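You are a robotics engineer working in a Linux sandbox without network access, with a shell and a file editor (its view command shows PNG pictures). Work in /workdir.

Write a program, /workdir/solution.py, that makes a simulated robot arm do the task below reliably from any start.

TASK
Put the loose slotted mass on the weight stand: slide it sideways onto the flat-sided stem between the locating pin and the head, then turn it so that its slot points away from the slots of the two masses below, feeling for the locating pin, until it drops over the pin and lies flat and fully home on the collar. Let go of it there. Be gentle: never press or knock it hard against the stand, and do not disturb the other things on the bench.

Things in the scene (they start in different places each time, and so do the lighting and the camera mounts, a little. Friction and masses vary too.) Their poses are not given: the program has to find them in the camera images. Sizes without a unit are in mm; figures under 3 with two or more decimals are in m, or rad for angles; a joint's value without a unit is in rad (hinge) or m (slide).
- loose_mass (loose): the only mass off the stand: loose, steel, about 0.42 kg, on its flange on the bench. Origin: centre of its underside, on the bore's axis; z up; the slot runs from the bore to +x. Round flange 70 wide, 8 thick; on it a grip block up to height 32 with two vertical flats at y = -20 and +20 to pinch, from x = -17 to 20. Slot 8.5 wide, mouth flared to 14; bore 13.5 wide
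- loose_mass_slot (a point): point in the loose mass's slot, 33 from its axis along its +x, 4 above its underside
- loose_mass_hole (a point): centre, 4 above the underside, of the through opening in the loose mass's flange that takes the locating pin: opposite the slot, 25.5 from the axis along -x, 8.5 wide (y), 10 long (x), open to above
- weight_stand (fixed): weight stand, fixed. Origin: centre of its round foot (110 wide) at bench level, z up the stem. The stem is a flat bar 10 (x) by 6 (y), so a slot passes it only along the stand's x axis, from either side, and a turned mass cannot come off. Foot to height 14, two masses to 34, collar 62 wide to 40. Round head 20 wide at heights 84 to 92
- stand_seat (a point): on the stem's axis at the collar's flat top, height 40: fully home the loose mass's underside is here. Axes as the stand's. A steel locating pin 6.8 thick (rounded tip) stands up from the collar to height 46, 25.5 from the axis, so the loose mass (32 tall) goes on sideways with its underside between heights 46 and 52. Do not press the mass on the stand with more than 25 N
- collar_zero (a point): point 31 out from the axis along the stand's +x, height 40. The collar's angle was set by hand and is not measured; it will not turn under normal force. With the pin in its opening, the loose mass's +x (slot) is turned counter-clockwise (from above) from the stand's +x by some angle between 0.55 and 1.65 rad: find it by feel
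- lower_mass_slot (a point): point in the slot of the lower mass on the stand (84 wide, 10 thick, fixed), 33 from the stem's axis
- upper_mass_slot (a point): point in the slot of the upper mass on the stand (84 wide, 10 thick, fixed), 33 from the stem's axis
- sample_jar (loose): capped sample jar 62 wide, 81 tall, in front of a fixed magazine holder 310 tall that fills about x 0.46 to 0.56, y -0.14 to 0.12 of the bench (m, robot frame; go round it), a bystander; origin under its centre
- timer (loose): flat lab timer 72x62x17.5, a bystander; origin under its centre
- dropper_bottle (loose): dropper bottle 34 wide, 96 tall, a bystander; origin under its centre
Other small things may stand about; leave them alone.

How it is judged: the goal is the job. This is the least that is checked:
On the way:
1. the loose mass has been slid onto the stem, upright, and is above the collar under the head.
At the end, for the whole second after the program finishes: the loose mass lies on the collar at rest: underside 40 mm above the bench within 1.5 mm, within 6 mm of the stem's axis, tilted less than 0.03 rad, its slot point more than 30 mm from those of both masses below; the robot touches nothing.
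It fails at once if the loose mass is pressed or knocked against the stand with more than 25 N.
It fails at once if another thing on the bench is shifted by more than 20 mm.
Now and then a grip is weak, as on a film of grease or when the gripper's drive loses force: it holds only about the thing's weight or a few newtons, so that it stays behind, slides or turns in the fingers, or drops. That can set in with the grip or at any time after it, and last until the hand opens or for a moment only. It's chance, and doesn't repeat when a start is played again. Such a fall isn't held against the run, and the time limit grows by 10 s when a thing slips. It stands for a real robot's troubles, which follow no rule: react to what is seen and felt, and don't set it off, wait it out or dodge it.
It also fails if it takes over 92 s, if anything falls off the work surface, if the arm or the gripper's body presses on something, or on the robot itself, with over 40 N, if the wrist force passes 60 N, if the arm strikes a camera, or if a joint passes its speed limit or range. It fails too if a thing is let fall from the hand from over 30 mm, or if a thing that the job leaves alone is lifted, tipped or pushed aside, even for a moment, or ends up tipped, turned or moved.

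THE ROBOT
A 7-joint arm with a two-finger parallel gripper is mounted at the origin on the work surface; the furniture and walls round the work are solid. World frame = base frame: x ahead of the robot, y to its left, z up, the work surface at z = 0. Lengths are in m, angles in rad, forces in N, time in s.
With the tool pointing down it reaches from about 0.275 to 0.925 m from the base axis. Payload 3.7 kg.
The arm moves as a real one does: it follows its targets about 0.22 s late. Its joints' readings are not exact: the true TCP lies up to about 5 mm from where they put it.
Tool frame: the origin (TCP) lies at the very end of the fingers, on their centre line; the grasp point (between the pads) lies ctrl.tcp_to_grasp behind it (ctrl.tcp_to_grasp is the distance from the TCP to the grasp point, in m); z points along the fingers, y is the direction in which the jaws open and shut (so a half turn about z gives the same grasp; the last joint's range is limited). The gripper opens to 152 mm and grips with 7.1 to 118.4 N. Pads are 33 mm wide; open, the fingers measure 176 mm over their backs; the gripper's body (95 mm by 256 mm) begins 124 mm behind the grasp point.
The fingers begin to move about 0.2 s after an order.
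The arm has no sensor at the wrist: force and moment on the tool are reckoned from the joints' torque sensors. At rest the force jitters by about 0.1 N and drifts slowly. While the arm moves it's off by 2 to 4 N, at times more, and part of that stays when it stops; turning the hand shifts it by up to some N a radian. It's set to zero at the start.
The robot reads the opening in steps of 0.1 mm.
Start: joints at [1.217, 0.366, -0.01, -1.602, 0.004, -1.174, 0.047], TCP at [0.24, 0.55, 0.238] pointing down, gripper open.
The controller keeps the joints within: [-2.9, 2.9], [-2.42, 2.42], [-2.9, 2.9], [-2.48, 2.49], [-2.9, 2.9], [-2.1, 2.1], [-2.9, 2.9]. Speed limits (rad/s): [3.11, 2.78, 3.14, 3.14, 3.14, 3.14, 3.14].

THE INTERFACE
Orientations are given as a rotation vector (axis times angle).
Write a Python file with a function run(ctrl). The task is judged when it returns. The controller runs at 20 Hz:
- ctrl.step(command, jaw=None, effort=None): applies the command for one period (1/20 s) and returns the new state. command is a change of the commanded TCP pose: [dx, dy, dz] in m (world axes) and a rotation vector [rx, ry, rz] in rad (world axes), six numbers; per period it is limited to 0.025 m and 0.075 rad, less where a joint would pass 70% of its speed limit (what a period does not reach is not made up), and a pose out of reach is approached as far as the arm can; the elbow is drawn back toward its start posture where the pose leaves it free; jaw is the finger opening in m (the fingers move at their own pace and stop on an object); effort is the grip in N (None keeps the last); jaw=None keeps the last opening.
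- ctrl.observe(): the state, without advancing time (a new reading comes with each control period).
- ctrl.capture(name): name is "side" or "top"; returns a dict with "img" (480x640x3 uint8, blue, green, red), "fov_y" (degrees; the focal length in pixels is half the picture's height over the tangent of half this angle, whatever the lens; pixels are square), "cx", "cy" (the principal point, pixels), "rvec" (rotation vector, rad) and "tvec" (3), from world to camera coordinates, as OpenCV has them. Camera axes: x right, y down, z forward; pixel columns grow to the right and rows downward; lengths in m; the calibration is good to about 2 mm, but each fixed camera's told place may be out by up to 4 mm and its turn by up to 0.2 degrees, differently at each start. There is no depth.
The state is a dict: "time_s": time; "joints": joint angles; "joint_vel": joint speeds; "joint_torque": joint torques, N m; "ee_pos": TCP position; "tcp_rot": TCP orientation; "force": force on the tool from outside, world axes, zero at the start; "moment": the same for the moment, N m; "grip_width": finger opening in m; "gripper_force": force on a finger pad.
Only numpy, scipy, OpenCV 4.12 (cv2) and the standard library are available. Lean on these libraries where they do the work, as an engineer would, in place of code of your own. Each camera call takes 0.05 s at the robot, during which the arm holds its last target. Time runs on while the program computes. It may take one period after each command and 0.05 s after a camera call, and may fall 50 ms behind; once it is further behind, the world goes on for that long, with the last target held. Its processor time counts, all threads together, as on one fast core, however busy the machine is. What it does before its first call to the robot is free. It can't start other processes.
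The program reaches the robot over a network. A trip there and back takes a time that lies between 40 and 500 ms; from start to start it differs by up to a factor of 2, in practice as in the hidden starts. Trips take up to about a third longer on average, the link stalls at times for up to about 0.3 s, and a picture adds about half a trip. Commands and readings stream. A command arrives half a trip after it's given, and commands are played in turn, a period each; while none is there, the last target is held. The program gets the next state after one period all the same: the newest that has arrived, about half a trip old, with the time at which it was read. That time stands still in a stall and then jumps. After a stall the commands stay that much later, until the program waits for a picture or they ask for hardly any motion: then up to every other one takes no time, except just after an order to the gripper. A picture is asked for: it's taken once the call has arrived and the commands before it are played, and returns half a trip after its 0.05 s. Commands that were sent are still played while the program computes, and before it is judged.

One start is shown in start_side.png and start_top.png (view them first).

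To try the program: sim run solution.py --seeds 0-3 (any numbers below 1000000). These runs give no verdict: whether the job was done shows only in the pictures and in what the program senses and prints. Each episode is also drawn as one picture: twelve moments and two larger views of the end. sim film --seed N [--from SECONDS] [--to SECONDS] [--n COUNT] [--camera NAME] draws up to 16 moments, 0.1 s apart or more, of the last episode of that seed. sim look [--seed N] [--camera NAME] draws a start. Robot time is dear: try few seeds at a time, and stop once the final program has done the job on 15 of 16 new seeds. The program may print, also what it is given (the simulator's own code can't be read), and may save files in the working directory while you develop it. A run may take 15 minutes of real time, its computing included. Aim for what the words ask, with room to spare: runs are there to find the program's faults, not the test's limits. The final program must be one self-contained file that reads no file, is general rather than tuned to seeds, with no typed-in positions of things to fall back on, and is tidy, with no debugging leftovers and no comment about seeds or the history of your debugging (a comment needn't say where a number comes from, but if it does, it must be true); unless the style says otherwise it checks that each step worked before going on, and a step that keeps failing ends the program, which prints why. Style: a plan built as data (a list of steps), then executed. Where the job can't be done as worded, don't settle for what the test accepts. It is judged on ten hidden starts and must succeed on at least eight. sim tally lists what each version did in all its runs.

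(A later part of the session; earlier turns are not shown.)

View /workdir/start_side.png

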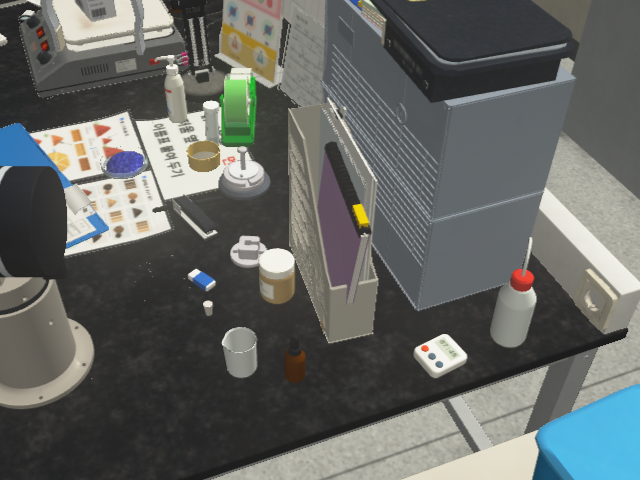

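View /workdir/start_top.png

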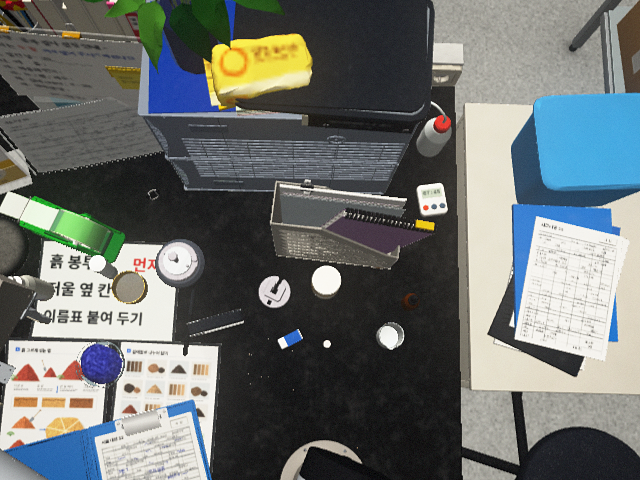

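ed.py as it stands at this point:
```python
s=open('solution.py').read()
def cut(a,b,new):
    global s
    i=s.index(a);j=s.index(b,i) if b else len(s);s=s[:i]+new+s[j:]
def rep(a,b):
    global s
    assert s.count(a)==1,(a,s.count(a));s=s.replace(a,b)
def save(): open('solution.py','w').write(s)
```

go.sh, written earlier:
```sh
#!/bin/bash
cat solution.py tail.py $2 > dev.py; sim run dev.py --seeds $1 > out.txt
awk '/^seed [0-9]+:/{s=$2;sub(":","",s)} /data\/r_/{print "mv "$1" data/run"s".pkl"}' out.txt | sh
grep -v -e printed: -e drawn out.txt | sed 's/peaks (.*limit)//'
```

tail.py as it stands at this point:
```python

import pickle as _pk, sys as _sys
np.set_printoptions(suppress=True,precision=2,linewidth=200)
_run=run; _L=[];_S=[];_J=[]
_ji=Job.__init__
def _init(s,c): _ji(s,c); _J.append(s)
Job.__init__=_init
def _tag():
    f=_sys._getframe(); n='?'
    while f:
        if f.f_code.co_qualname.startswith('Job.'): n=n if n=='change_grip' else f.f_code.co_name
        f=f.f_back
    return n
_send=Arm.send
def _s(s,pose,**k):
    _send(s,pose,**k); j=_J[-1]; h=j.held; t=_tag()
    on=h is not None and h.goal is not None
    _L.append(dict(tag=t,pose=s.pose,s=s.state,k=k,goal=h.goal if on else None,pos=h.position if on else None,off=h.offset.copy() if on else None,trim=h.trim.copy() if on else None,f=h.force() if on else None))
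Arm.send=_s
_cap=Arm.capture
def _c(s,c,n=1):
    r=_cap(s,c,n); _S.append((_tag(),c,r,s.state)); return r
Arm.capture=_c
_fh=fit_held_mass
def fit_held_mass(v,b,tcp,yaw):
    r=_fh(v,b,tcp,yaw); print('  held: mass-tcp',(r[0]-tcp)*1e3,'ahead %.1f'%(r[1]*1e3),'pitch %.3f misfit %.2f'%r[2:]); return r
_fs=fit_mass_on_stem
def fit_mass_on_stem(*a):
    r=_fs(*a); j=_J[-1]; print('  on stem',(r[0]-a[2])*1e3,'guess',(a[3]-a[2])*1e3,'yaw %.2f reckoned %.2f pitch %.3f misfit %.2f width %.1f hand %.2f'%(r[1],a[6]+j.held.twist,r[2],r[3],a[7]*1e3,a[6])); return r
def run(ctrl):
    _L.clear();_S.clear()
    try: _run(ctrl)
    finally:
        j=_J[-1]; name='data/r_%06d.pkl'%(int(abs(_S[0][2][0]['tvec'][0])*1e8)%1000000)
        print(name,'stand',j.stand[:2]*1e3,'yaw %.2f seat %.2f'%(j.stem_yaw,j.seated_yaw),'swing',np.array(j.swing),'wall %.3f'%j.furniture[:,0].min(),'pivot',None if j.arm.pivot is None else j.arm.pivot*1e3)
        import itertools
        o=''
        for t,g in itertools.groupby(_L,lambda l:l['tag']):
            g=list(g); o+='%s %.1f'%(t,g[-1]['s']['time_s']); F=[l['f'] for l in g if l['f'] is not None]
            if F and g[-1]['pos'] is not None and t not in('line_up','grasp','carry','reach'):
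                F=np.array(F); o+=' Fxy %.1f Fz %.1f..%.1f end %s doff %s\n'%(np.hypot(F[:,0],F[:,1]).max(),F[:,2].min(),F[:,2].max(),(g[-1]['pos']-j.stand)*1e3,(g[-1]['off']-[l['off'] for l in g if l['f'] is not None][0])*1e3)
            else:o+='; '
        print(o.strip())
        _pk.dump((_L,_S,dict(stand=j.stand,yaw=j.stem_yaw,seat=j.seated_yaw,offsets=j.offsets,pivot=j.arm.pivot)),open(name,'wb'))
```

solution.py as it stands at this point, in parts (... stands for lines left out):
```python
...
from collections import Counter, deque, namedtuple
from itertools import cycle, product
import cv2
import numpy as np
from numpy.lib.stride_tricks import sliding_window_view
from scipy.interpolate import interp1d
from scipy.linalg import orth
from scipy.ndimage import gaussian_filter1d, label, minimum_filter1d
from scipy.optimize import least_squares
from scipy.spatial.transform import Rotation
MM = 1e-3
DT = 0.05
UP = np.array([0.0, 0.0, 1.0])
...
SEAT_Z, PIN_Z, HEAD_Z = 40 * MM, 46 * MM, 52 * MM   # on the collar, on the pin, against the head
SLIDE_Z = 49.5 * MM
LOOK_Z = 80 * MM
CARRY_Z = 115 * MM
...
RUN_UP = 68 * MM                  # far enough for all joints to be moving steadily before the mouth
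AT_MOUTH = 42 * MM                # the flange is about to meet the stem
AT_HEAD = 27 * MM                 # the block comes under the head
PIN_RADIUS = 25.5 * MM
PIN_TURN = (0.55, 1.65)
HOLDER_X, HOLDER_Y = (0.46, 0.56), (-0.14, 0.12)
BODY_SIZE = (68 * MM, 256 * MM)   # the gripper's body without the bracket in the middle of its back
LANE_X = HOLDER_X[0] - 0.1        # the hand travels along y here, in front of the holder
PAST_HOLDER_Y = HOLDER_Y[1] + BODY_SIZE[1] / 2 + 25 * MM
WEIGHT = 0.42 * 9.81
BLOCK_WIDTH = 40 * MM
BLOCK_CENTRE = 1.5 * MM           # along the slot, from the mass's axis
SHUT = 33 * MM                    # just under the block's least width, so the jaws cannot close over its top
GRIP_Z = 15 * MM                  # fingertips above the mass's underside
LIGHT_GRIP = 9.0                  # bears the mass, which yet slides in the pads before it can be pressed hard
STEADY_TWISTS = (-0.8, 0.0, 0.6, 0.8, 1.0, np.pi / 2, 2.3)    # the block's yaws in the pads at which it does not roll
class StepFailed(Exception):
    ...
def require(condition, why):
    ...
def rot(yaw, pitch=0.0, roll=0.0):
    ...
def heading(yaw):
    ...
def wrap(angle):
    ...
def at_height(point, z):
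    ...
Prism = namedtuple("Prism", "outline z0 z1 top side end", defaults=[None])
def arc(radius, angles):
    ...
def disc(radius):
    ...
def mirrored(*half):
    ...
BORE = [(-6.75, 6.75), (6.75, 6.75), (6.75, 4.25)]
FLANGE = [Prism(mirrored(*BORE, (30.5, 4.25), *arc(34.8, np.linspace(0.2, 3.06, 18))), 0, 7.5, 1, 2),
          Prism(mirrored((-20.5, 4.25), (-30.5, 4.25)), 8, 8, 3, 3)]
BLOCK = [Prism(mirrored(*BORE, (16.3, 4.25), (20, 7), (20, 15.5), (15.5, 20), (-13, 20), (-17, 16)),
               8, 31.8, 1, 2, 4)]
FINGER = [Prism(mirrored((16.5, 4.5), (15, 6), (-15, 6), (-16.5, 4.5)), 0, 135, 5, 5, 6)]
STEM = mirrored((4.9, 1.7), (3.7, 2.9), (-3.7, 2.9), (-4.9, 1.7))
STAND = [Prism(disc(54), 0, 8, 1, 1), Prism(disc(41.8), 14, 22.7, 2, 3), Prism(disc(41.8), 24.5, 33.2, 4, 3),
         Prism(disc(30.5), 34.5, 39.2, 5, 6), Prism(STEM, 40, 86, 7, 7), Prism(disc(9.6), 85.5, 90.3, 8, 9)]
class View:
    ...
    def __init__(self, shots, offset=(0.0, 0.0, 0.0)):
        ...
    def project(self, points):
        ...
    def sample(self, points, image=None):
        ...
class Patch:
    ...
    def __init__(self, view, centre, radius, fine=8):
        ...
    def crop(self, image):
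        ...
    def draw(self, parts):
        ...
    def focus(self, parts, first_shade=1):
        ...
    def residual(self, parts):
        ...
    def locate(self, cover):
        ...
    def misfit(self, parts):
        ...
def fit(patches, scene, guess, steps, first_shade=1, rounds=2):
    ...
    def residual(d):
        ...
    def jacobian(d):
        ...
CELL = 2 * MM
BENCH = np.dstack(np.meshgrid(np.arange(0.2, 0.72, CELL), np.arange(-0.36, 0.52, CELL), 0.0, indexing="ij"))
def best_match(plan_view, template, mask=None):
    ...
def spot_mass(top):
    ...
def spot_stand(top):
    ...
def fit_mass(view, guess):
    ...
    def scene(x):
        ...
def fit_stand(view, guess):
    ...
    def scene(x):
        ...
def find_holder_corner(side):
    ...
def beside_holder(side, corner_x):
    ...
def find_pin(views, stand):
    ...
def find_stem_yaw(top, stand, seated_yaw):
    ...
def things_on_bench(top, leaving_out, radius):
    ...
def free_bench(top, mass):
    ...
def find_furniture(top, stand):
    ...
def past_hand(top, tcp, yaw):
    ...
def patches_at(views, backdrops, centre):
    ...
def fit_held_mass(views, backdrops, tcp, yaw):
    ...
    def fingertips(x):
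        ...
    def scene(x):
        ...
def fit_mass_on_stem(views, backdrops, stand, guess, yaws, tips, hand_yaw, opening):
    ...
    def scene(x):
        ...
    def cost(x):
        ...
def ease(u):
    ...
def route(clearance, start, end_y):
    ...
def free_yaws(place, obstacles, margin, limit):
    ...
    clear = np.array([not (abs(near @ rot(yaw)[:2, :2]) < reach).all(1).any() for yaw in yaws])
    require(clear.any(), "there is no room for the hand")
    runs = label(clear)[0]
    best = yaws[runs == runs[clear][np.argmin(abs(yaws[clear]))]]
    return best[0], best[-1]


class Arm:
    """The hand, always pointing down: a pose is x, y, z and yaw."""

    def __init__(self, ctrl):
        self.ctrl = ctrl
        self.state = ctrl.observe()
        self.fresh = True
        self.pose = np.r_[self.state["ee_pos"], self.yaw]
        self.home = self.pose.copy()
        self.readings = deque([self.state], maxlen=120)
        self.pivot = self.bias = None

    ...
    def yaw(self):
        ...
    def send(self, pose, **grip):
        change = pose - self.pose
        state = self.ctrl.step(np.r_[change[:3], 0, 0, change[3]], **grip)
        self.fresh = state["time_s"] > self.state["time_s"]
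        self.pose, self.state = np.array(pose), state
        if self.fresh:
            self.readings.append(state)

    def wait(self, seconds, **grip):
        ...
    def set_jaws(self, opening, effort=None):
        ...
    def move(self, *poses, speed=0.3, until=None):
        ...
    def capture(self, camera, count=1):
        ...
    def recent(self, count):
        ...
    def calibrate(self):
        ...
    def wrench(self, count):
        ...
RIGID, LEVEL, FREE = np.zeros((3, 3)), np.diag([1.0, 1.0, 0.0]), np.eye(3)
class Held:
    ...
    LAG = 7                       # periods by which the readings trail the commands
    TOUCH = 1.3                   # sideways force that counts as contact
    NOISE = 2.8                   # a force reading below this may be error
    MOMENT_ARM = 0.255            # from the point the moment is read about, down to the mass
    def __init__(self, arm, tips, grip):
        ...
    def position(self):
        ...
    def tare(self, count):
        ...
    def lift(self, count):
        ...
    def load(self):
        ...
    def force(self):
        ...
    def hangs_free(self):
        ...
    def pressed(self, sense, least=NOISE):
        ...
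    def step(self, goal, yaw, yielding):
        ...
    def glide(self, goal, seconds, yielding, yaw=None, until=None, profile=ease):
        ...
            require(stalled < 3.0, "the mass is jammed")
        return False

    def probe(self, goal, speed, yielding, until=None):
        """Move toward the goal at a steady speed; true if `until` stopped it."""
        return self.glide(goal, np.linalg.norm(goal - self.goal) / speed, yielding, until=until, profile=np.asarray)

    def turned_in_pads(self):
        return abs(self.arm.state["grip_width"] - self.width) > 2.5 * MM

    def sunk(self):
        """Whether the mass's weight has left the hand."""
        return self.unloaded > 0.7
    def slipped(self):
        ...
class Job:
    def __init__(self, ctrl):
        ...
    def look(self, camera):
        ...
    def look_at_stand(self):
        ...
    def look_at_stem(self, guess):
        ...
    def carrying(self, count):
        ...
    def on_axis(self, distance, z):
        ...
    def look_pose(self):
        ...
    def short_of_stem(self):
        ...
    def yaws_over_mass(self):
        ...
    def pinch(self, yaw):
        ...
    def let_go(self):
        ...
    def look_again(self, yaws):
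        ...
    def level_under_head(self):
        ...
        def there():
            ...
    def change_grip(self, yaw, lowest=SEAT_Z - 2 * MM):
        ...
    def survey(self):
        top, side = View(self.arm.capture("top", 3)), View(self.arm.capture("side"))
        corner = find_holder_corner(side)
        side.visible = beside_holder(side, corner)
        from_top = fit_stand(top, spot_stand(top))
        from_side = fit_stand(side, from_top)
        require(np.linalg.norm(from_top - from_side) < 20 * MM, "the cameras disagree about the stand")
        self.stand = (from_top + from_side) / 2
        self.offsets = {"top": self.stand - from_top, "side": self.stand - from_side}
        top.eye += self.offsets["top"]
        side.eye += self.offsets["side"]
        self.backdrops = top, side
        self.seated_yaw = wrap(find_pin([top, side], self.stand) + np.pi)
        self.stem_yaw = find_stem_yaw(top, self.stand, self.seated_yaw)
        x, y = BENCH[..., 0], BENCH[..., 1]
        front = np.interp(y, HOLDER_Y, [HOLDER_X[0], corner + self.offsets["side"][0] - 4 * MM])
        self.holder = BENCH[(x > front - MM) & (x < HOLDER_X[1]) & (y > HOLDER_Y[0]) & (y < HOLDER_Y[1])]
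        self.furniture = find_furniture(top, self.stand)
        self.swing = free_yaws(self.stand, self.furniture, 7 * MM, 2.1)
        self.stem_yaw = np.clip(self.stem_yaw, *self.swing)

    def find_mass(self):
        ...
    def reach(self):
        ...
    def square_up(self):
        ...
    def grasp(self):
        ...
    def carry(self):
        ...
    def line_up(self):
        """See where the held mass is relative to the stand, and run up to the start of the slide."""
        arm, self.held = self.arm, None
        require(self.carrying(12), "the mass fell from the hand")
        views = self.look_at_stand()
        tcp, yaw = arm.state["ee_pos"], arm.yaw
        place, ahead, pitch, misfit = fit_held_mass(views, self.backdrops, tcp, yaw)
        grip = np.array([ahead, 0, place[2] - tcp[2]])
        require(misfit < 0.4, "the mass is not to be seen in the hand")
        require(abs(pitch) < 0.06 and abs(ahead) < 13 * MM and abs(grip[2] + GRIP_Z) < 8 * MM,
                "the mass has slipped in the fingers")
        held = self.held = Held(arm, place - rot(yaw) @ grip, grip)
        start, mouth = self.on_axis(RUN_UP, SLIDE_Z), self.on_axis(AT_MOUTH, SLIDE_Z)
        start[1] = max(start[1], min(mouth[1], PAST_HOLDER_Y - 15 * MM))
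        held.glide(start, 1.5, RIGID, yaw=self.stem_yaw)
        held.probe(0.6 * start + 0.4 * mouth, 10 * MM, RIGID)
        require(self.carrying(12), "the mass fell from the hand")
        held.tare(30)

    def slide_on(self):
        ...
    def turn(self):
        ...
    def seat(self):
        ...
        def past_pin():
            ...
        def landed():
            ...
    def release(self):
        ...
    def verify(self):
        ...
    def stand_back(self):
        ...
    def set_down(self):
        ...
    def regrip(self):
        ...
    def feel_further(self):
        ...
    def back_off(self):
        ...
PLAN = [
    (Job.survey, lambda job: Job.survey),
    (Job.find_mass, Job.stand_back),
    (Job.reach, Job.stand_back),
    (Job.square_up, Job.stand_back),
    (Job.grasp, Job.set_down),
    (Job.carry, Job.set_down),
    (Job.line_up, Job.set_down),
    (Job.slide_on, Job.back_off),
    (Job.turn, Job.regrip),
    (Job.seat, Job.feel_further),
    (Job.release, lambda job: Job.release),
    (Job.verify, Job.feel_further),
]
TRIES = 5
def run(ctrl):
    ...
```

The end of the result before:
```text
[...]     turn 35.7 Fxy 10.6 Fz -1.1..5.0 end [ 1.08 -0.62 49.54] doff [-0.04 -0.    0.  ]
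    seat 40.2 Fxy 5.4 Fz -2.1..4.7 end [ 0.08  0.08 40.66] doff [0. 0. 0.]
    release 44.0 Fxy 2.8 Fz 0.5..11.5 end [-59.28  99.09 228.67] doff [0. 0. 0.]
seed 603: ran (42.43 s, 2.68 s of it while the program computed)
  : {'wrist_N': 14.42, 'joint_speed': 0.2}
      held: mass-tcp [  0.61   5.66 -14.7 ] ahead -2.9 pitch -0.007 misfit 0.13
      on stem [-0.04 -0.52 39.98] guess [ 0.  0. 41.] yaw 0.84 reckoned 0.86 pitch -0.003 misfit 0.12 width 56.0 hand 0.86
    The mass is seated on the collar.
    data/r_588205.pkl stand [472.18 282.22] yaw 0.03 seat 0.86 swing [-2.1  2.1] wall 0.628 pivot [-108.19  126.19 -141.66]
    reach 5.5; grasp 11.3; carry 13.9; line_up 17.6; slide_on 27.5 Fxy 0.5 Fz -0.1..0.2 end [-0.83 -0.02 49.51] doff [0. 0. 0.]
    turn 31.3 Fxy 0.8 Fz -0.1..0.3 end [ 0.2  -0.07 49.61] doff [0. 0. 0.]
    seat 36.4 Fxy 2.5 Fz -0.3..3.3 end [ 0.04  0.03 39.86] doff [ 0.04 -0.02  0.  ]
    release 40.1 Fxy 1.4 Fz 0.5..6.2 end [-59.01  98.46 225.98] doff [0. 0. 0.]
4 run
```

```bash
cd /workdir && cp solution.py v10.py && python3 - <<'E'
import pickle,glob,re
from solution import *
np.set_printoptions(suppress=True,precision=1,linewidth=200)
def corners(s):
    R=Rotation.from_rotvec(s['tcp_rot']).as_matrix();y=np.arctan2(R[1,0],R[0,0])
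    return y,[(s['ee_pos']+rot(y)@[a,-.128,0])[:2]*1e3 for a in(-.034,.034)]
for n in (600,601):
    L,S,J=pickle.load(open(f'data/run{n}.pkl','rb'))
    for l in L[-12:]:
        s=l['s'];y,c=corners(s);print(n,'%.2f'%s['time_s'],s['ee_pos']*1e3,'%.2f'%y,*c,s['force'],s['moment'],l['pose'][:3]*1e3)
for n in sorted(int(re.findall(r'\d+',g)[0]) for g in glob.glob('data/run*.pkl')):
    L,S,J=pickle.load(open(f'data/run{n}.pkl','rb'))
    c=np.array([p for l in L if l['tag'] in('line_up','slide_on','turn','change_grip') for p in corners(l['s'])[1] if p[0]>455])
    if len(c) and c[:,1].min()<135: print(n,J['stand'][:2]*1e3,round(J['yaw'],2),c[c[:,1].argmin()], 'corner x %.0f'%(find_holder_corner(View(S[1][2]))*1e3))
o=[]
for n in (600,601,3,301):
    L,S,J=pickle.load(open(f'data/run{n}.pkl','rb'));col=[]
    for i,c in((0,'top'),(1,'side')):
        v=View(S[i][2],J['offsets'][c]);p=Patch(v,[.51,.15,.2],79);im=cv2.resize(p.crop(S[i][2][0]['img']),None,fx=3,fy=3,interpolation=cv2.INTER_CUBIC)
        for z in(0,.2,.31):
            q=(v.project([[.46,.0,z],[.46,.12,z],[.56,.12,z],[.56,0,z]])-p.corner+.5)*3;cv2.polylines(im,[np.int32(q)],False,(0,0,255))
        col.append(im)
    o.append(np.vstack(col))
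cv2.imwrite('pics/b.png',np.hstack(o))
E
```

View /workdir/pics/b.png

```text
600 18.25 [414.4 225.1  64.5] 0.63 [462.1 101.6] [517.1 141.6] [-13.3  14.2   4.3] [-0.6 -0.3 -0.4] [418.2 221.7  63.3]
600 18.30 [414.3 225.1  64.2] 0.63 [462.1 101.6] [517.1 141.7] [-14.8  15.9   4.7] [-0.4 -0.3 -0.4] [418.7 221.7  63.3]
600 18.34 [414.2 225.1  64. ] 0.63 [462.1 101.6] [517.  141.7] [-16.2  19.7   6.5] [-0.5 -0.3 -0.4] [419.2 221.7  63.3]
600 18.40 [414.  225.   63.7] 0.63 [462.  101.6] [516.9 141.7] [-17.2  21.    6.9] [-0.4 -0.4 -0.4] [419.7 221.7  63.3]
600 18.44 [413.8 225.   63.4] 0.63 [461.9 101.6] [516.8 141.7] [-17.1  22.1   8.1] [-0.3 -0.2 -0.3] [420.2 221.7  63.3]
600 18.50 [413.6 224.9  63.1] 0.63 [461.8 101.5] [516.7 141.7] [-17.8  23.7   8.8] [-0.3 -0.1 -0.3] [420.7 221.7  63.3]
600 18.55 [413.5 224.8  62.8] 0.63 [461.7 101.5] [516.5 141.6] [-18.1  25.1   9.9] [-0.3 -0.  -0.3] [421.2 221.7  63.3]
600 18.60 [413.3 224.8  62.5] 0.63 [461.5 101.4] [516.4 141.6] [-19.2  26.7  10.8] [-0.4 -0.1 -0.3] [421.7 221.7  63.3]
600 18.65 [413.1 224.7  62.2] 0.63 [461.4 101.4] [516.2 141.6] [-20.1  28.7  10.3] [-0.4 -0.1 -0.3] [422.2 221.7  63.3]
600 18.70 [412.9 224.6  61.9] 0.63 [461.3 101.3] [516.1 141.5] [-20.7  29.7  10.6] [-0.4  0.1 -0.3] [422.7 221.7  63.3]
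600 18.75 [412.8 224.6  61.6] 0.63 [461.1 101.3] [515.9 141.5] [-21.8  30.7  11.9] [-0.4  0.  -0.3] [423.2 221.7  63.3]
600 18.80 [412.9 224.7  61.4] 0.63 [461.1 101.4] [515.9 141.5] [-26.9  28.5  12.2] [-0.3  0.3 -0.9] [423.7 221.7  63.3]
601 19.82 [465.8 264.9  86.1] 0.30 [471.2 132.5] [536.2 152.7] [ 1.   4.  -3.5] [0.1 0.  0. ] [468.7 248.1  74.2]
601 19.87 [465.9 262.1  84.2] 0.30 [471.3 129.7] [536.2 149.8] [-0.5  3.2 -3.7] [ 0.   0.1 -0.1] [469.3 246.3  72.6]
601 19.91 [466.3 259.8  82.6] 0.30 [471.5 127.4] [536.5 147.4] [ 0.   3.6 -5.3] [ 0.2 -0.  -0.1] [469.8 244.5  71.1]
601 19.96 [466.9 257.1  80.7] 0.30 [471.9 124.7] [537.  144.7] [ 1.3  3.4 -4.8] [ 0.1 -0.   0. ] [470.4 242.8  69.7]
601 20.02 [467.7 254.1  78.7] 0.30 [472.6 121.8] [537.6 141.6] [ 0.9  2.9 -3.9] [0. 0. 0.] [470.9 241.2  68.3]
601 20.07 [468.3 251.7  77. ] 0.30 [473.1 119.4] [538.2 139.2] [ 1.3  4.  -3.2] [ 0. -0.  0.] [471.4 239.7  67.1]
601 20.11 [468.9 249.8  75.6] 0.30 [473.6 117.5] [538.6 137.3] [ 1.4  2.7 -3.1] [-0.1 -0.   0.1] [471.9 238.4  66. ]
601 20.16 [469.5 247.7  74. ] 0.29 [474.1 115.4] [539.2 135.1] [ 1.   4.5 -4.3] [ 0.1 -0.  -0. ] [472.2 237.2  65. ]
601 20.22 [470.1 245.7  72.3] 0.29 [474.6 113.3] [539.7 133. ] [-6.  18.   6.1] [-0.9  0.4 -0.6] [472.6 236.2  64.1]
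601 20.26 [470.5 246.1  71.3] 0.29 [474.8 113.7] [540.  133.3] [-8.4 27.6  8.2] [-0.   0.4 -1. ] [472.8 235.4  63.4]
601 20.31 [470.8 246.5  70.3] 0.29 [475.2 114.1] [540.3 133.8] [-12.1  33.6  11.7] [-0.1  0.6 -1.3] [473.  234.8  63. ]
601 20.36 [471.  246.8  69.3] 0.29 [475.6 114.5] [540.6 134.2] [-13.   36.1  15. ] [-0.3  0.6 -1.3] [473.2 234.5  62.6]
0 [520.7 271.9] -0.21 [529.5 134.1] corner x 482
3 [460.  264.9] 0.23 [455.1 133. ] corner x 488
9 [545.6 274.4] 0.26 [480. 120.] corner x 485
10 [555.  270.8] -0.08 [551.2 129.1] corner x 480
14 [538.9 279.9] 0.33 [487.9 120.6] corner x 483
101 [552.3 277. ] 0.16 [474.5 131.2] corner x 488
103 [482.6 276.2] 0.32 [455.1 120.3] corner x 484
205 [548.5 270. ] -0.21 [552.8 131. ] corner x 482
301 [492.9 266.3] 0.5 [466.8 113.6] corner x 482
306 [454.8 272.6] 0.36 [455.1 134. ] corner x 488
401 [526.  281.9] 0.35 [474.5 122.3] corner x 483
600 [469.6 248.4] 0.63 [461.1 101.3] corner x 485
601 [536.2 246.2] 0.29 [474.6 113.3] corner x 483
```

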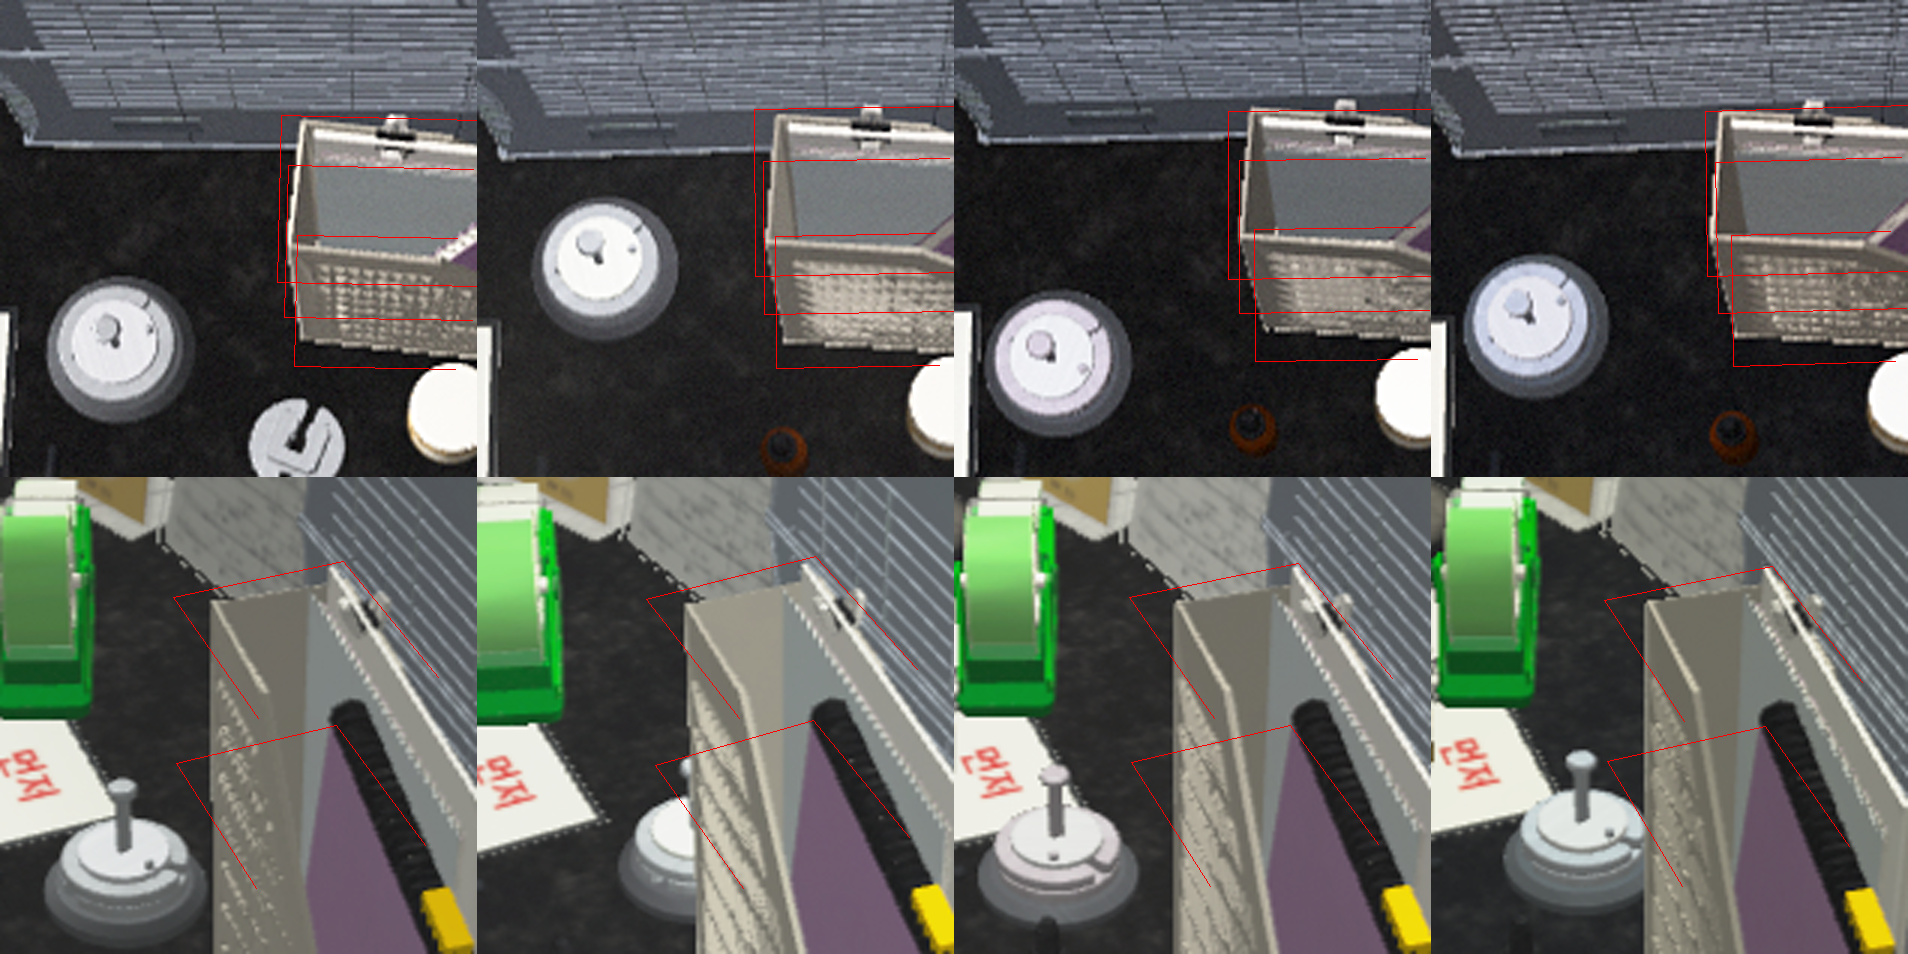

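```bash
cd /workdir && python3 - <<'E'
import pickle,glob,re
from solution import *
rows=[]
for n in sorted(int(re.findall(r'\d+',g)[0]) for g in glob.glob('data/run*.pkl')):
    L,S,J=pickle.load(open(f'data/run{n}.pkl','rb'))
    top,side=View(S[0][2],J['offsets']['top']),View(S[1][2],J['offsets']['side'])
    a=np.arange(-np.pi,np.pi,.01);st=J['stand']
    ring=lambda r,z:(st+np.c_[arc(r*MM,a),np.full(len(a),z*MM)])[None]
    seat=wrap(find_pin([top],st)+np.pi) if 0 else J['seat']
    yaw=find_stem_yaw(top,st,seat)
    g=np.vstack([top.sample(ring(r,32)) for r in(34,36,38,40)]);s=np.vstack([side.sample(ring(42,z)) for z in(33,31,29,27,25,22,20,18,16)])
    m=gaussian_filter1d(g[1:3].mean(0),3,mode='wrap');m-=gaussian_filter1d(m,25,mode='wrap');k=(a>-2.2)&(a<0)
    rows.append((yaw,n,a[k][np.argmin(m[k])],seat,np.vstack([g,s,s[:1]*0])))
rows.sort(key=lambda r:r[0])
for r in rows:print(r[1],'yaw %.2f slot %.2f diff %.2f seat-yaw %.2f'%(r[0],r[2],r[2]-r[0],r[3]-r[0]))
cv2.imwrite('pics/b.png',cv2.resize(np.vstack([r[4] for r in rows]),None,fx=2,fy=2,interpolation=0))
E
```

View /workdir/pics/b.png

```text
15 yaw -0.37 slot -1.18 diff -0.82 seat-yaw 1.26
522 yaw -0.33 slot -0.95 diff -0.62 seat-yaw 0.88
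11 yaw -0.31 slot -1.42 diff -1.11 seat-yaw 1.32
100 yaw -0.30 slot -1.57 diff -1.27 seat-yaw 1.28
2 yaw -0.25 slot -1.62 diff -1.37 seat-yaw 1.09
205 yaw -0.21 slot -1.22 diff -1.01 seat-yaw 1.18
0 yaw -0.21 slot -1.77 diff -1.56 seat-yaw 1.43
7 yaw -0.19 slot -1.43 diff -1.24 seat-yaw 0.89
200 yaw -0.19 slot -1.50 diff -1.31 seat-yaw 0.63
400 yaw -0.19 slot -1.46 diff -1.27 seat-yaw 0.69
204 yaw -0.18 slot -1.58 diff -1.40 seat-yaw 0.73
4 yaw -0.16 slot -1.41 diff -1.25 seat-yaw 0.93
13 yaw -0.16 slot -1.03 diff -0.87 seat-yaw 0.69
12 yaw -0.14 slot -1.29 diff -1.15 seat-yaw 0.64
6 yaw -0.13 slot -0.93 diff -0.80 seat-yaw 0.67
203 yaw -0.13 slot -1.53 diff -1.41 seat-yaw 1.32
300 yaw -0.11 slot -1.30 diff -1.19 seat-yaw 1.55
102 yaw -0.10 slot -1.34 diff -1.25 seat-yaw 1.45
303 yaw -0.09 slot -1.45 diff -1.37 seat-yaw 1.58
10 yaw -0.08 slot -1.45 diff -1.37 seat-yaw 1.11
206 yaw -0.04 slot -0.89 diff -0.85 seat-yaw 1.54
5 yaw -0.03 slot -1.42 diff -1.39 seat-yaw 0.98
402 yaw 0.00 slot -1.04 diff -1.05 seat-yaw 0.72
510 yaw 0.01 slot -0.82 diff -0.83 seat-yaw 1.51
603 yaw 0.03 slot -1.33 diff -1.36 seat-yaw 0.83
305 yaw 0.11 slot -1.18 diff -1.29 seat-yaw 0.85
201 yaw 0.14 slot -0.97 diff -1.11 seat-yaw 0.73
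207 yaw 0.14 slot -0.97 diff -1.11 seat-yaw 1.20
101 yaw 0.16 slot -0.88 diff -1.04 seat-yaw 1.06
304 yaw 0.16 slot -1.32 diff -1.48 seat-yaw 0.94
302 yaw 0.17 slot -0.70 diff -0.87 seat-yaw 0.84
602 yaw 0.19 slot -1.00 diff -1.19 seat-yaw 1.14
3 yaw 0.23 slot -1.01 diff -1.24 seat-yaw 0.94
9 yaw 0.26 slot -1.18 diff -1.44 seat-yaw 0.57
601 yaw 0.29 slot -0.86 diff -1.16 seat-yaw 1.57
202 yaw 0.30 slot -0.74 diff -1.04 seat-yaw 1.06
8 yaw 0.30 slot -1.03 diff -1.33 seat-yaw 0.76
403 yaw 0.32 slot -0.88 diff -1.20 seat-yaw 1.13
103 yaw 0.32 slot -0.64 diff -0.96 seat-yaw 1.09
14 yaw 0.33 slot -1.10 diff -1.43 seat-yaw 1.33
401 yaw 0.35 slot -0.52 diff -0.87 seat-yaw 0.77
306 yaw 0.36 slot -0.50 diff -0.86 seat-yaw 1.00
1 yaw 0.42 slot -0.72 diff -1.14 seat-yaw 0.90
307 yaw 0.44 slot -0.48 diff -0.93 seat-yaw 1.04
301 yaw 0.50 slot -0.74 diff -1.24 seat-yaw 1.56
600 yaw 0.63 slot -0.63 diff -1.26 seat-yaw 1.33
[ WARN:0@8.256] global loadsave.cpp:1063 imwrite_ Unsupported depth image for selected encoder is fallbacked to CV_8U.
```

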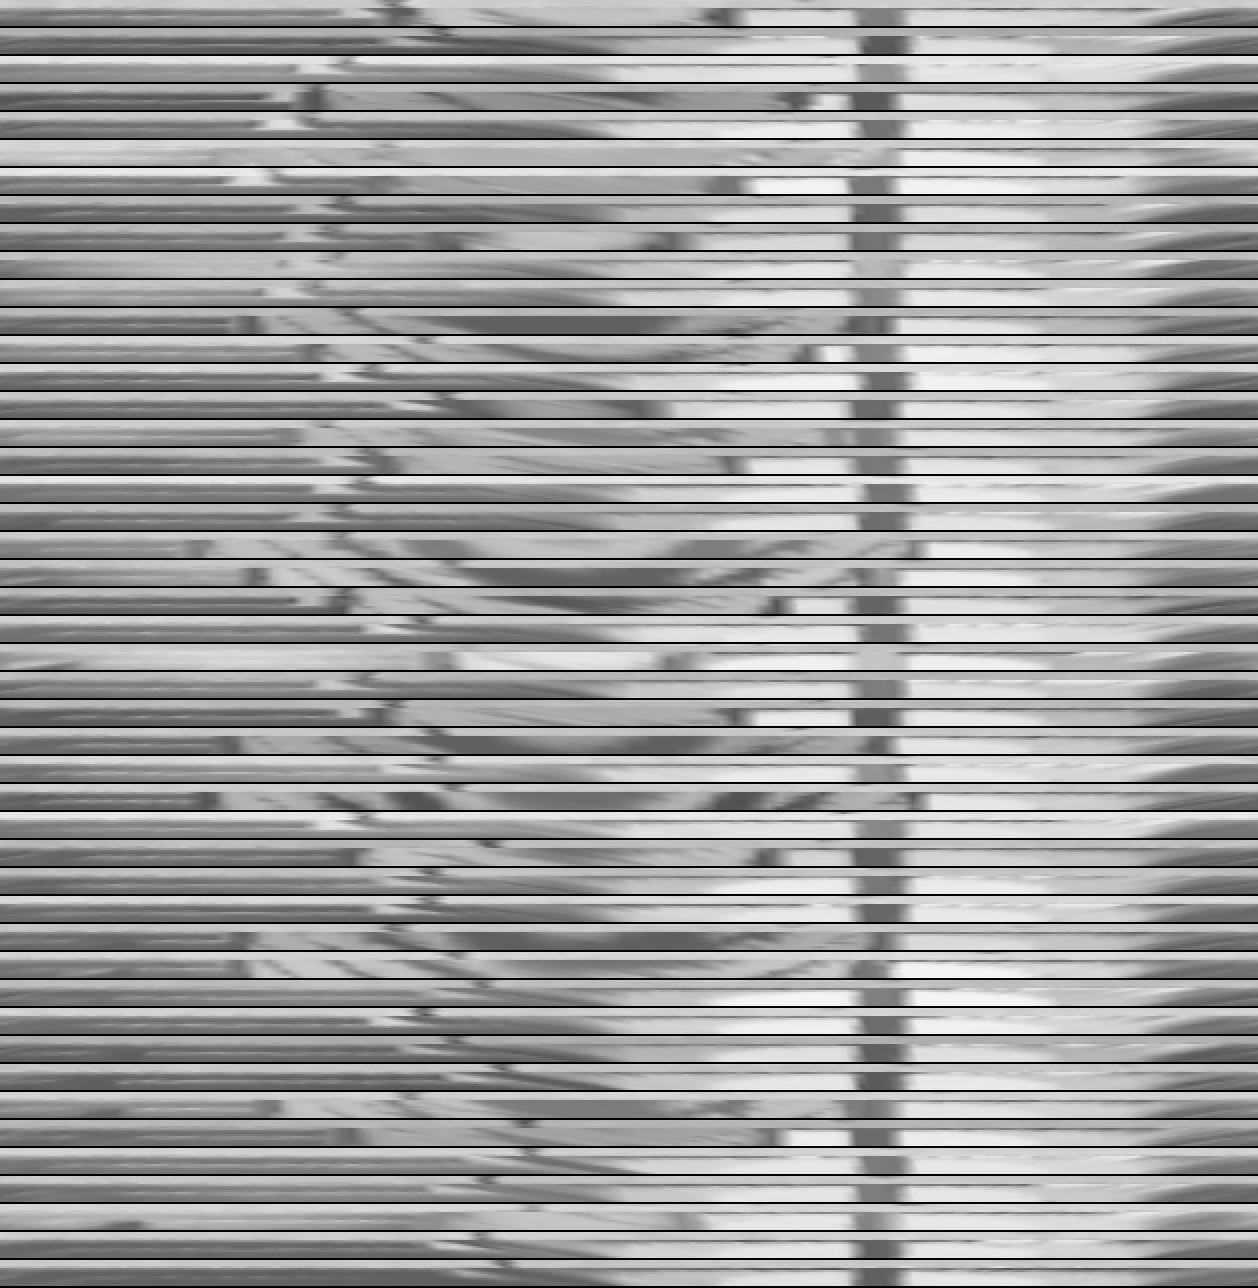

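```bash
cd /workdir && python3 - <<'E'
from ed import *
rep('''LANE_X =''','''BODY_HEIGHT = 137 * MM            # of its underside above the fingertips
LANE_X =''')
rep('''class Arm:
    """The hand, always pointing down: a pose is x, y, z and yaw."""
''','''def lean_past_holder(pose, corner_x):
    """How far a hand beside the holder must lean toward +y for its body to clear the holder's end."""
    if pose[1] < HOLDER_Y[1] + 80 * MM:
        return 0.0
    corners = np.array([(-1, 0), (-1, -1), (1, -1), (1, 0)]) * BODY_SIZE / 2
    x, y = (np.vstack(np.linspace(corners[:-1], corners[1:], 40)) @ rot(pose[3])[:2, :2].T + pose[:2]).T
    skew = (corner_x - HOLDER_X[0]) / np.ptp(HOLDER_Y)
    end = HOLDER_Y[1] - np.maximum(skew * (x - corner_x), 1.5 * (corner_x - x))     # ramped, to lean in good time
    return np.clip(((end - y).max() + 4 * MM) / BODY_HEIGHT, 0, 0.16)


class Arm:
    """The hand, pointing down but for its lean past the holder: a pose is x, y, z and yaw."""
''')
rep('''        self.pivot = self.bias = None
''','''        self.pivot = self.bias = self.holder_corner = None
        self.attitude = Rotation.from_euler("z", self.yaw)
''')
rep('''        change = pose - self.pose
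        state = self.ctrl.step(np.r_[change[:3], 0, 0, change[3]], **grip)
''','''        lean = lean_past_holder(pose, self.holder_corner)
        attitude = Rotation.from_euler("zx", [pose[3], -lean])
        state = self.ctrl.step(np.r_[(pose - self.pose)[:3], (attitude * self.attitude.inv()).as_rotvec()], **grip)
''')
rep("        self.pose, self.state = np.array(pose), state\n","        self.pose, self.attitude, self.state = np.array(pose), attitude, state\n")
rep('''        front = np.interp(y, HOLDER_Y, [HOLDER_X[0], corner + self.offsets["side"][0] - 4 * MM])
''','''        corner = self.arm.holder_corner = corner + self.offsets["side"][0] - 4 * MM
        front = np.interp(y, HOLDER_Y, [HOLDER_X[0], corner])
''')
rep('''        self.stem_yaw = np.clip(self.stem_yaw, *self.swing)

''','''        # The slot has some play in yaw, which is used up if that spares the hand a large lean.
        lean = lean_past_holder(np.r_[self.on_axis(AT_HEAD, 0), self.stem_yaw], corner)
        self.stem_yaw = np.clip(self.stem_yaw - np.clip(2 * (lean - 0.04), 0, 0.1), *self.swing)

''')
rep('''        held.glide(start, 1.5, RIGID, yaw=self.stem_yaw)
        held.probe(0.6 * start + 0.4 * mouth, 10 * MM, RIGID)
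''','''        if (held.glide(start, 1.5, RIGID, self.stem_yaw, held.bumped)
                or held.probe(0.6 * start + 0.4 * mouth, 10 * MM, RIGID, held.bumped)):
            arm.move(self.look_pose())
            raise StepFailed("the hand has met something")
''')
rep('''    def turned_in_pads(self):''','''    def bumped(self):
        """Whether anything pushes the hand sideways by far more than a moving arm's reading errs."""
        return np.hypot(*self.load()[0][:2]) > 14

    def turned_in_pads(self):''')
save()
import pickle,glob,re
from solution import *
o=[]
for n in sorted(int(re.findall(r'\d+',g)[0]) for g in glob.glob('data/run*.pkl')):
    if n<100: continue
    L,S,J=pickle.load(open(f'data/run{n}.pkl','rb'));i=[k for k,l in enumerate(L) if l['tag']=='line_up']
    F=np.array([l['s']['force'][:2] for l in L]);c=find_holder_corner(View(S[1][2]))+J['offsets']['side'][0]-.004
    o.append('%d F%.0f c%.0f lean %.2f/%.2f'%(n,np.linalg.norm(F[i]-F[i[0]-40:i[0]].mean(0),axis=1).max(),c*1e3,max(lean_past_holder(l['pose'],c) for l in L if l['tag'] in('reach','carry','grasp','set_down','square_up')),max(lean_past_holder(l['pose'],c) for l in L)))
print('; '.join(o))
s=open('tail.py').read()
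if 'rawF' not in s:
    s=s.replace("        print(o.strip())","        print(o.strip()); R=np.array([l['s']['force'] for l in _L if l['tag'] in('line_up','slide_on','turn','change_grip','seat','release')] or [[0,0,0]]); print('rawFxy %.1f lean %.3f'%(np.hypot(*(R-R[0])[:,:2].T).max(),max(lean_past_holder(l['pose'],j.arm.holder_corner) for l in _L[::5])))")
    open('tail.py','w').write(s)
E
awk 'length>120{print FILENAME": "FNR}' solution.py; ./go.sh 600-601
```

```text
100 F3 c485 lean 0.00/0.00; 101 F3 c486 lean 0.00/0.00; 102 F3 c486 lean 0.00/0.00; 103 F3 c482 lean 0.00/0.00; 200 F3 c478 lean 0.00/0.00; 201 F3 c485 lean 0.00/0.00; 202 F3 c480 lean 0.00/0.00; 203 F3 c480 lean 0.00/0.00; 204 F2 c481 lean 0.00/0.00; 205 F3 c478 lean 0.00/0.00; 206 F3 c478 lean 0.00/0.00; 207 F3 c482 lean 0.00/0.00; 300 F3 c480 lean 0.00/0.00; 301 F3 c477 lean 0.00/0.06; 302 F2 c482 lean 0.00/0.00; 303 F2 c487 lean 0.00/0.00; 304 F3 c481 lean 0.00/0.00; 305 F3 c489 lean 0.00/0.00; 306 F3 c487 lean 0.00/0.00; 307 F3 c481 lean 0.00/0.00; 400 F2 c482 lean 0.00/0.00; 401 F3 c478 lean 0.00/0.00; 402 F3 c478 lean 0.00/0.00; 403 F3 c488 lean 0.00/0.00; 510 F3 c477 lean 0.00/0.00; 522 F2 c482 lean 0.00/0.00; 600 F37 c479 lean 0.00/0.14; 601 F35 c477 lean 0.00/0.16; 602 F3 c485 lean 0.00/0.00; 603 F2 c481 lean 0.00/0.00
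seed 600: ran (53.95 s, 3.4 s of it while the program computed)
  : {'wrist_N': 13.1, 'joint_speed': 0.22}
      held: mass-tcp [ -1.29   1.4  -14.33] ahead -0.4 pitch -0.007 misfit 0.14
    seat failed at 38.2 s: the mass does not drop over the pin
      on stem [-0.8   1.22 52.04] guess [-0.35  0.02 52.3 ] yaw 1.94 reckoned 1.96 pitch -0.015 misfit 0.13 width 39.9 hand 1.96
      on stem [-0.39 -0.87 39.8 ] guess [ 0.  0. 41.] yaw 1.97 reckoned 1.96 pitch 0.023 misfit 0.13 width 56.0 hand 1.99
    The mass is seated on the collar.
    data/r_832361.pkl stand [469.62 248.38] yaw 0.53 seat 1.96 swing [-2.1  2.1] wall 0.622 pivot [  -2.62   76.09 -201.29]
    reach 5.3; grasp 11.3; carry 14.7; line_up 18.6; slide_on 29.2 Fxy 11.3 Fz -0.7..4.2 end [-0.42 -0.44 49.67] doff [-0.28  0.48  0.  ]
    turn 35.0 Fxy 9.8 Fz -5.3..0.2 end [-0.74 -1.81 49.81] doff [0. 0. 0.]
    seat 38.2 Fxy 4.2 Fz -0.7..7.9 end [ 0.07  0.05 42.55] doff [0. 0. 0.]
    feel_further 41.8 Fxy 2.6 Fz -9.3..16.6 end [-0.35  0.02 52.3 ] doff [0.09 0.02 0.  ]
    turn 43.7 Fxy 1.2 Fz -4.6..0.2 end [ 0.47  1.36 50.  ] doff [0. 0. 0.]
    seat 48.1 Fxy 3.2 Fz 0.0..3.9 end [-0.15 -0.16 40.89] doff [-0.6  -0.26  0.  ]
    release 51.6 Fxy 1.7 Fz 0.1..5.5 end [-59.21  98.64 221.66] doff [0. 0. 0.]
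    rawFxy 12.4 lean 0.152
seed 601: ran (69.28 s, 4.22 s of it while the program computed)
  : {'wrist_N': 15.14, 'joint_speed': 0.4}
      held: mass-tcp [ -2.27  -0.9  -13.34] ahead -0.6 pitch 0.007 misfit 0.18
      on stem [ 0.95 -1.48 51.4 ] guess [ 0.11 -0.05 52.11] yaw 0.42 reckoned 0.38 pitch 0.031 misfit 0.15 width 48.4 hand -0.46
      on stem [ 0.19 -0.09 51.21] guess [ 0.32  0.3  52.33] yaw 1.10 reckoned 1.26 pitch 0.029 misfit 0.15 width 36.9 hand -0.46
      on stem [-0.41 -0.06 39.56] guess [ 0.  0. 41.] yaw 1.86 reckoned 1.86 pitch -0.005 misfit 0.09 width 56.0 hand 0.31
    The mass is seated on the collar.
    data/r_796611.pkl stand [536.23 246.17] yaw 0.19 seat 1.86 swing [-0.45  0.39] wall 0.622 pivot [-61.53  95.11  25.98]
    reach 6.4; grasp 12.1; carry 17.1; line_up 21.0; slide_on 31.0 Fxy 3.4 Fz -1.4..0.7 end [-2.98 -1.34 48.78] doff [-0.48  0.01  0.  ]
    turn 32.7 Fxy 8.3 Fz -6.4..0.3 end [ 1.34  0.31 50.66] doff [0. 0. 0.]
    change_grip 40.6 Fxy 3.8 Fz -6.7..7.5 end [ 0.11 -0.05 52.11] doff [0. 0. 0.]
    turn 45.8 Fxy 2.3 Fz -0.6..0.0 end [ 0.5  -0.86 49.43] doff [0. 0. 0.]
    change_grip 53.7 Fxy 5.9 Fz -10.8..4.7 end [ 0.32  0.3  52.33] doff [0. 0. 0.]
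    turn 58.3 Fxy 11.1 Fz -5.7..5.3 end [ 0.71 -0.15 50.75] doff [ 0.23 -0.1   0.  ]
    seat 63.2 Fxy 4.1 Fz -0.9..5.1 end [-0.45 -0.17 40.59] doff [-0.95 -0.06  0.  ]
    release 66.9 Fxy 3.7 Fz 0.2..10.8 end [-59.64  99.4  222.33] doff [0. 0. 0.]
    rawFxy 10.9 lean 0.128
2 run
```

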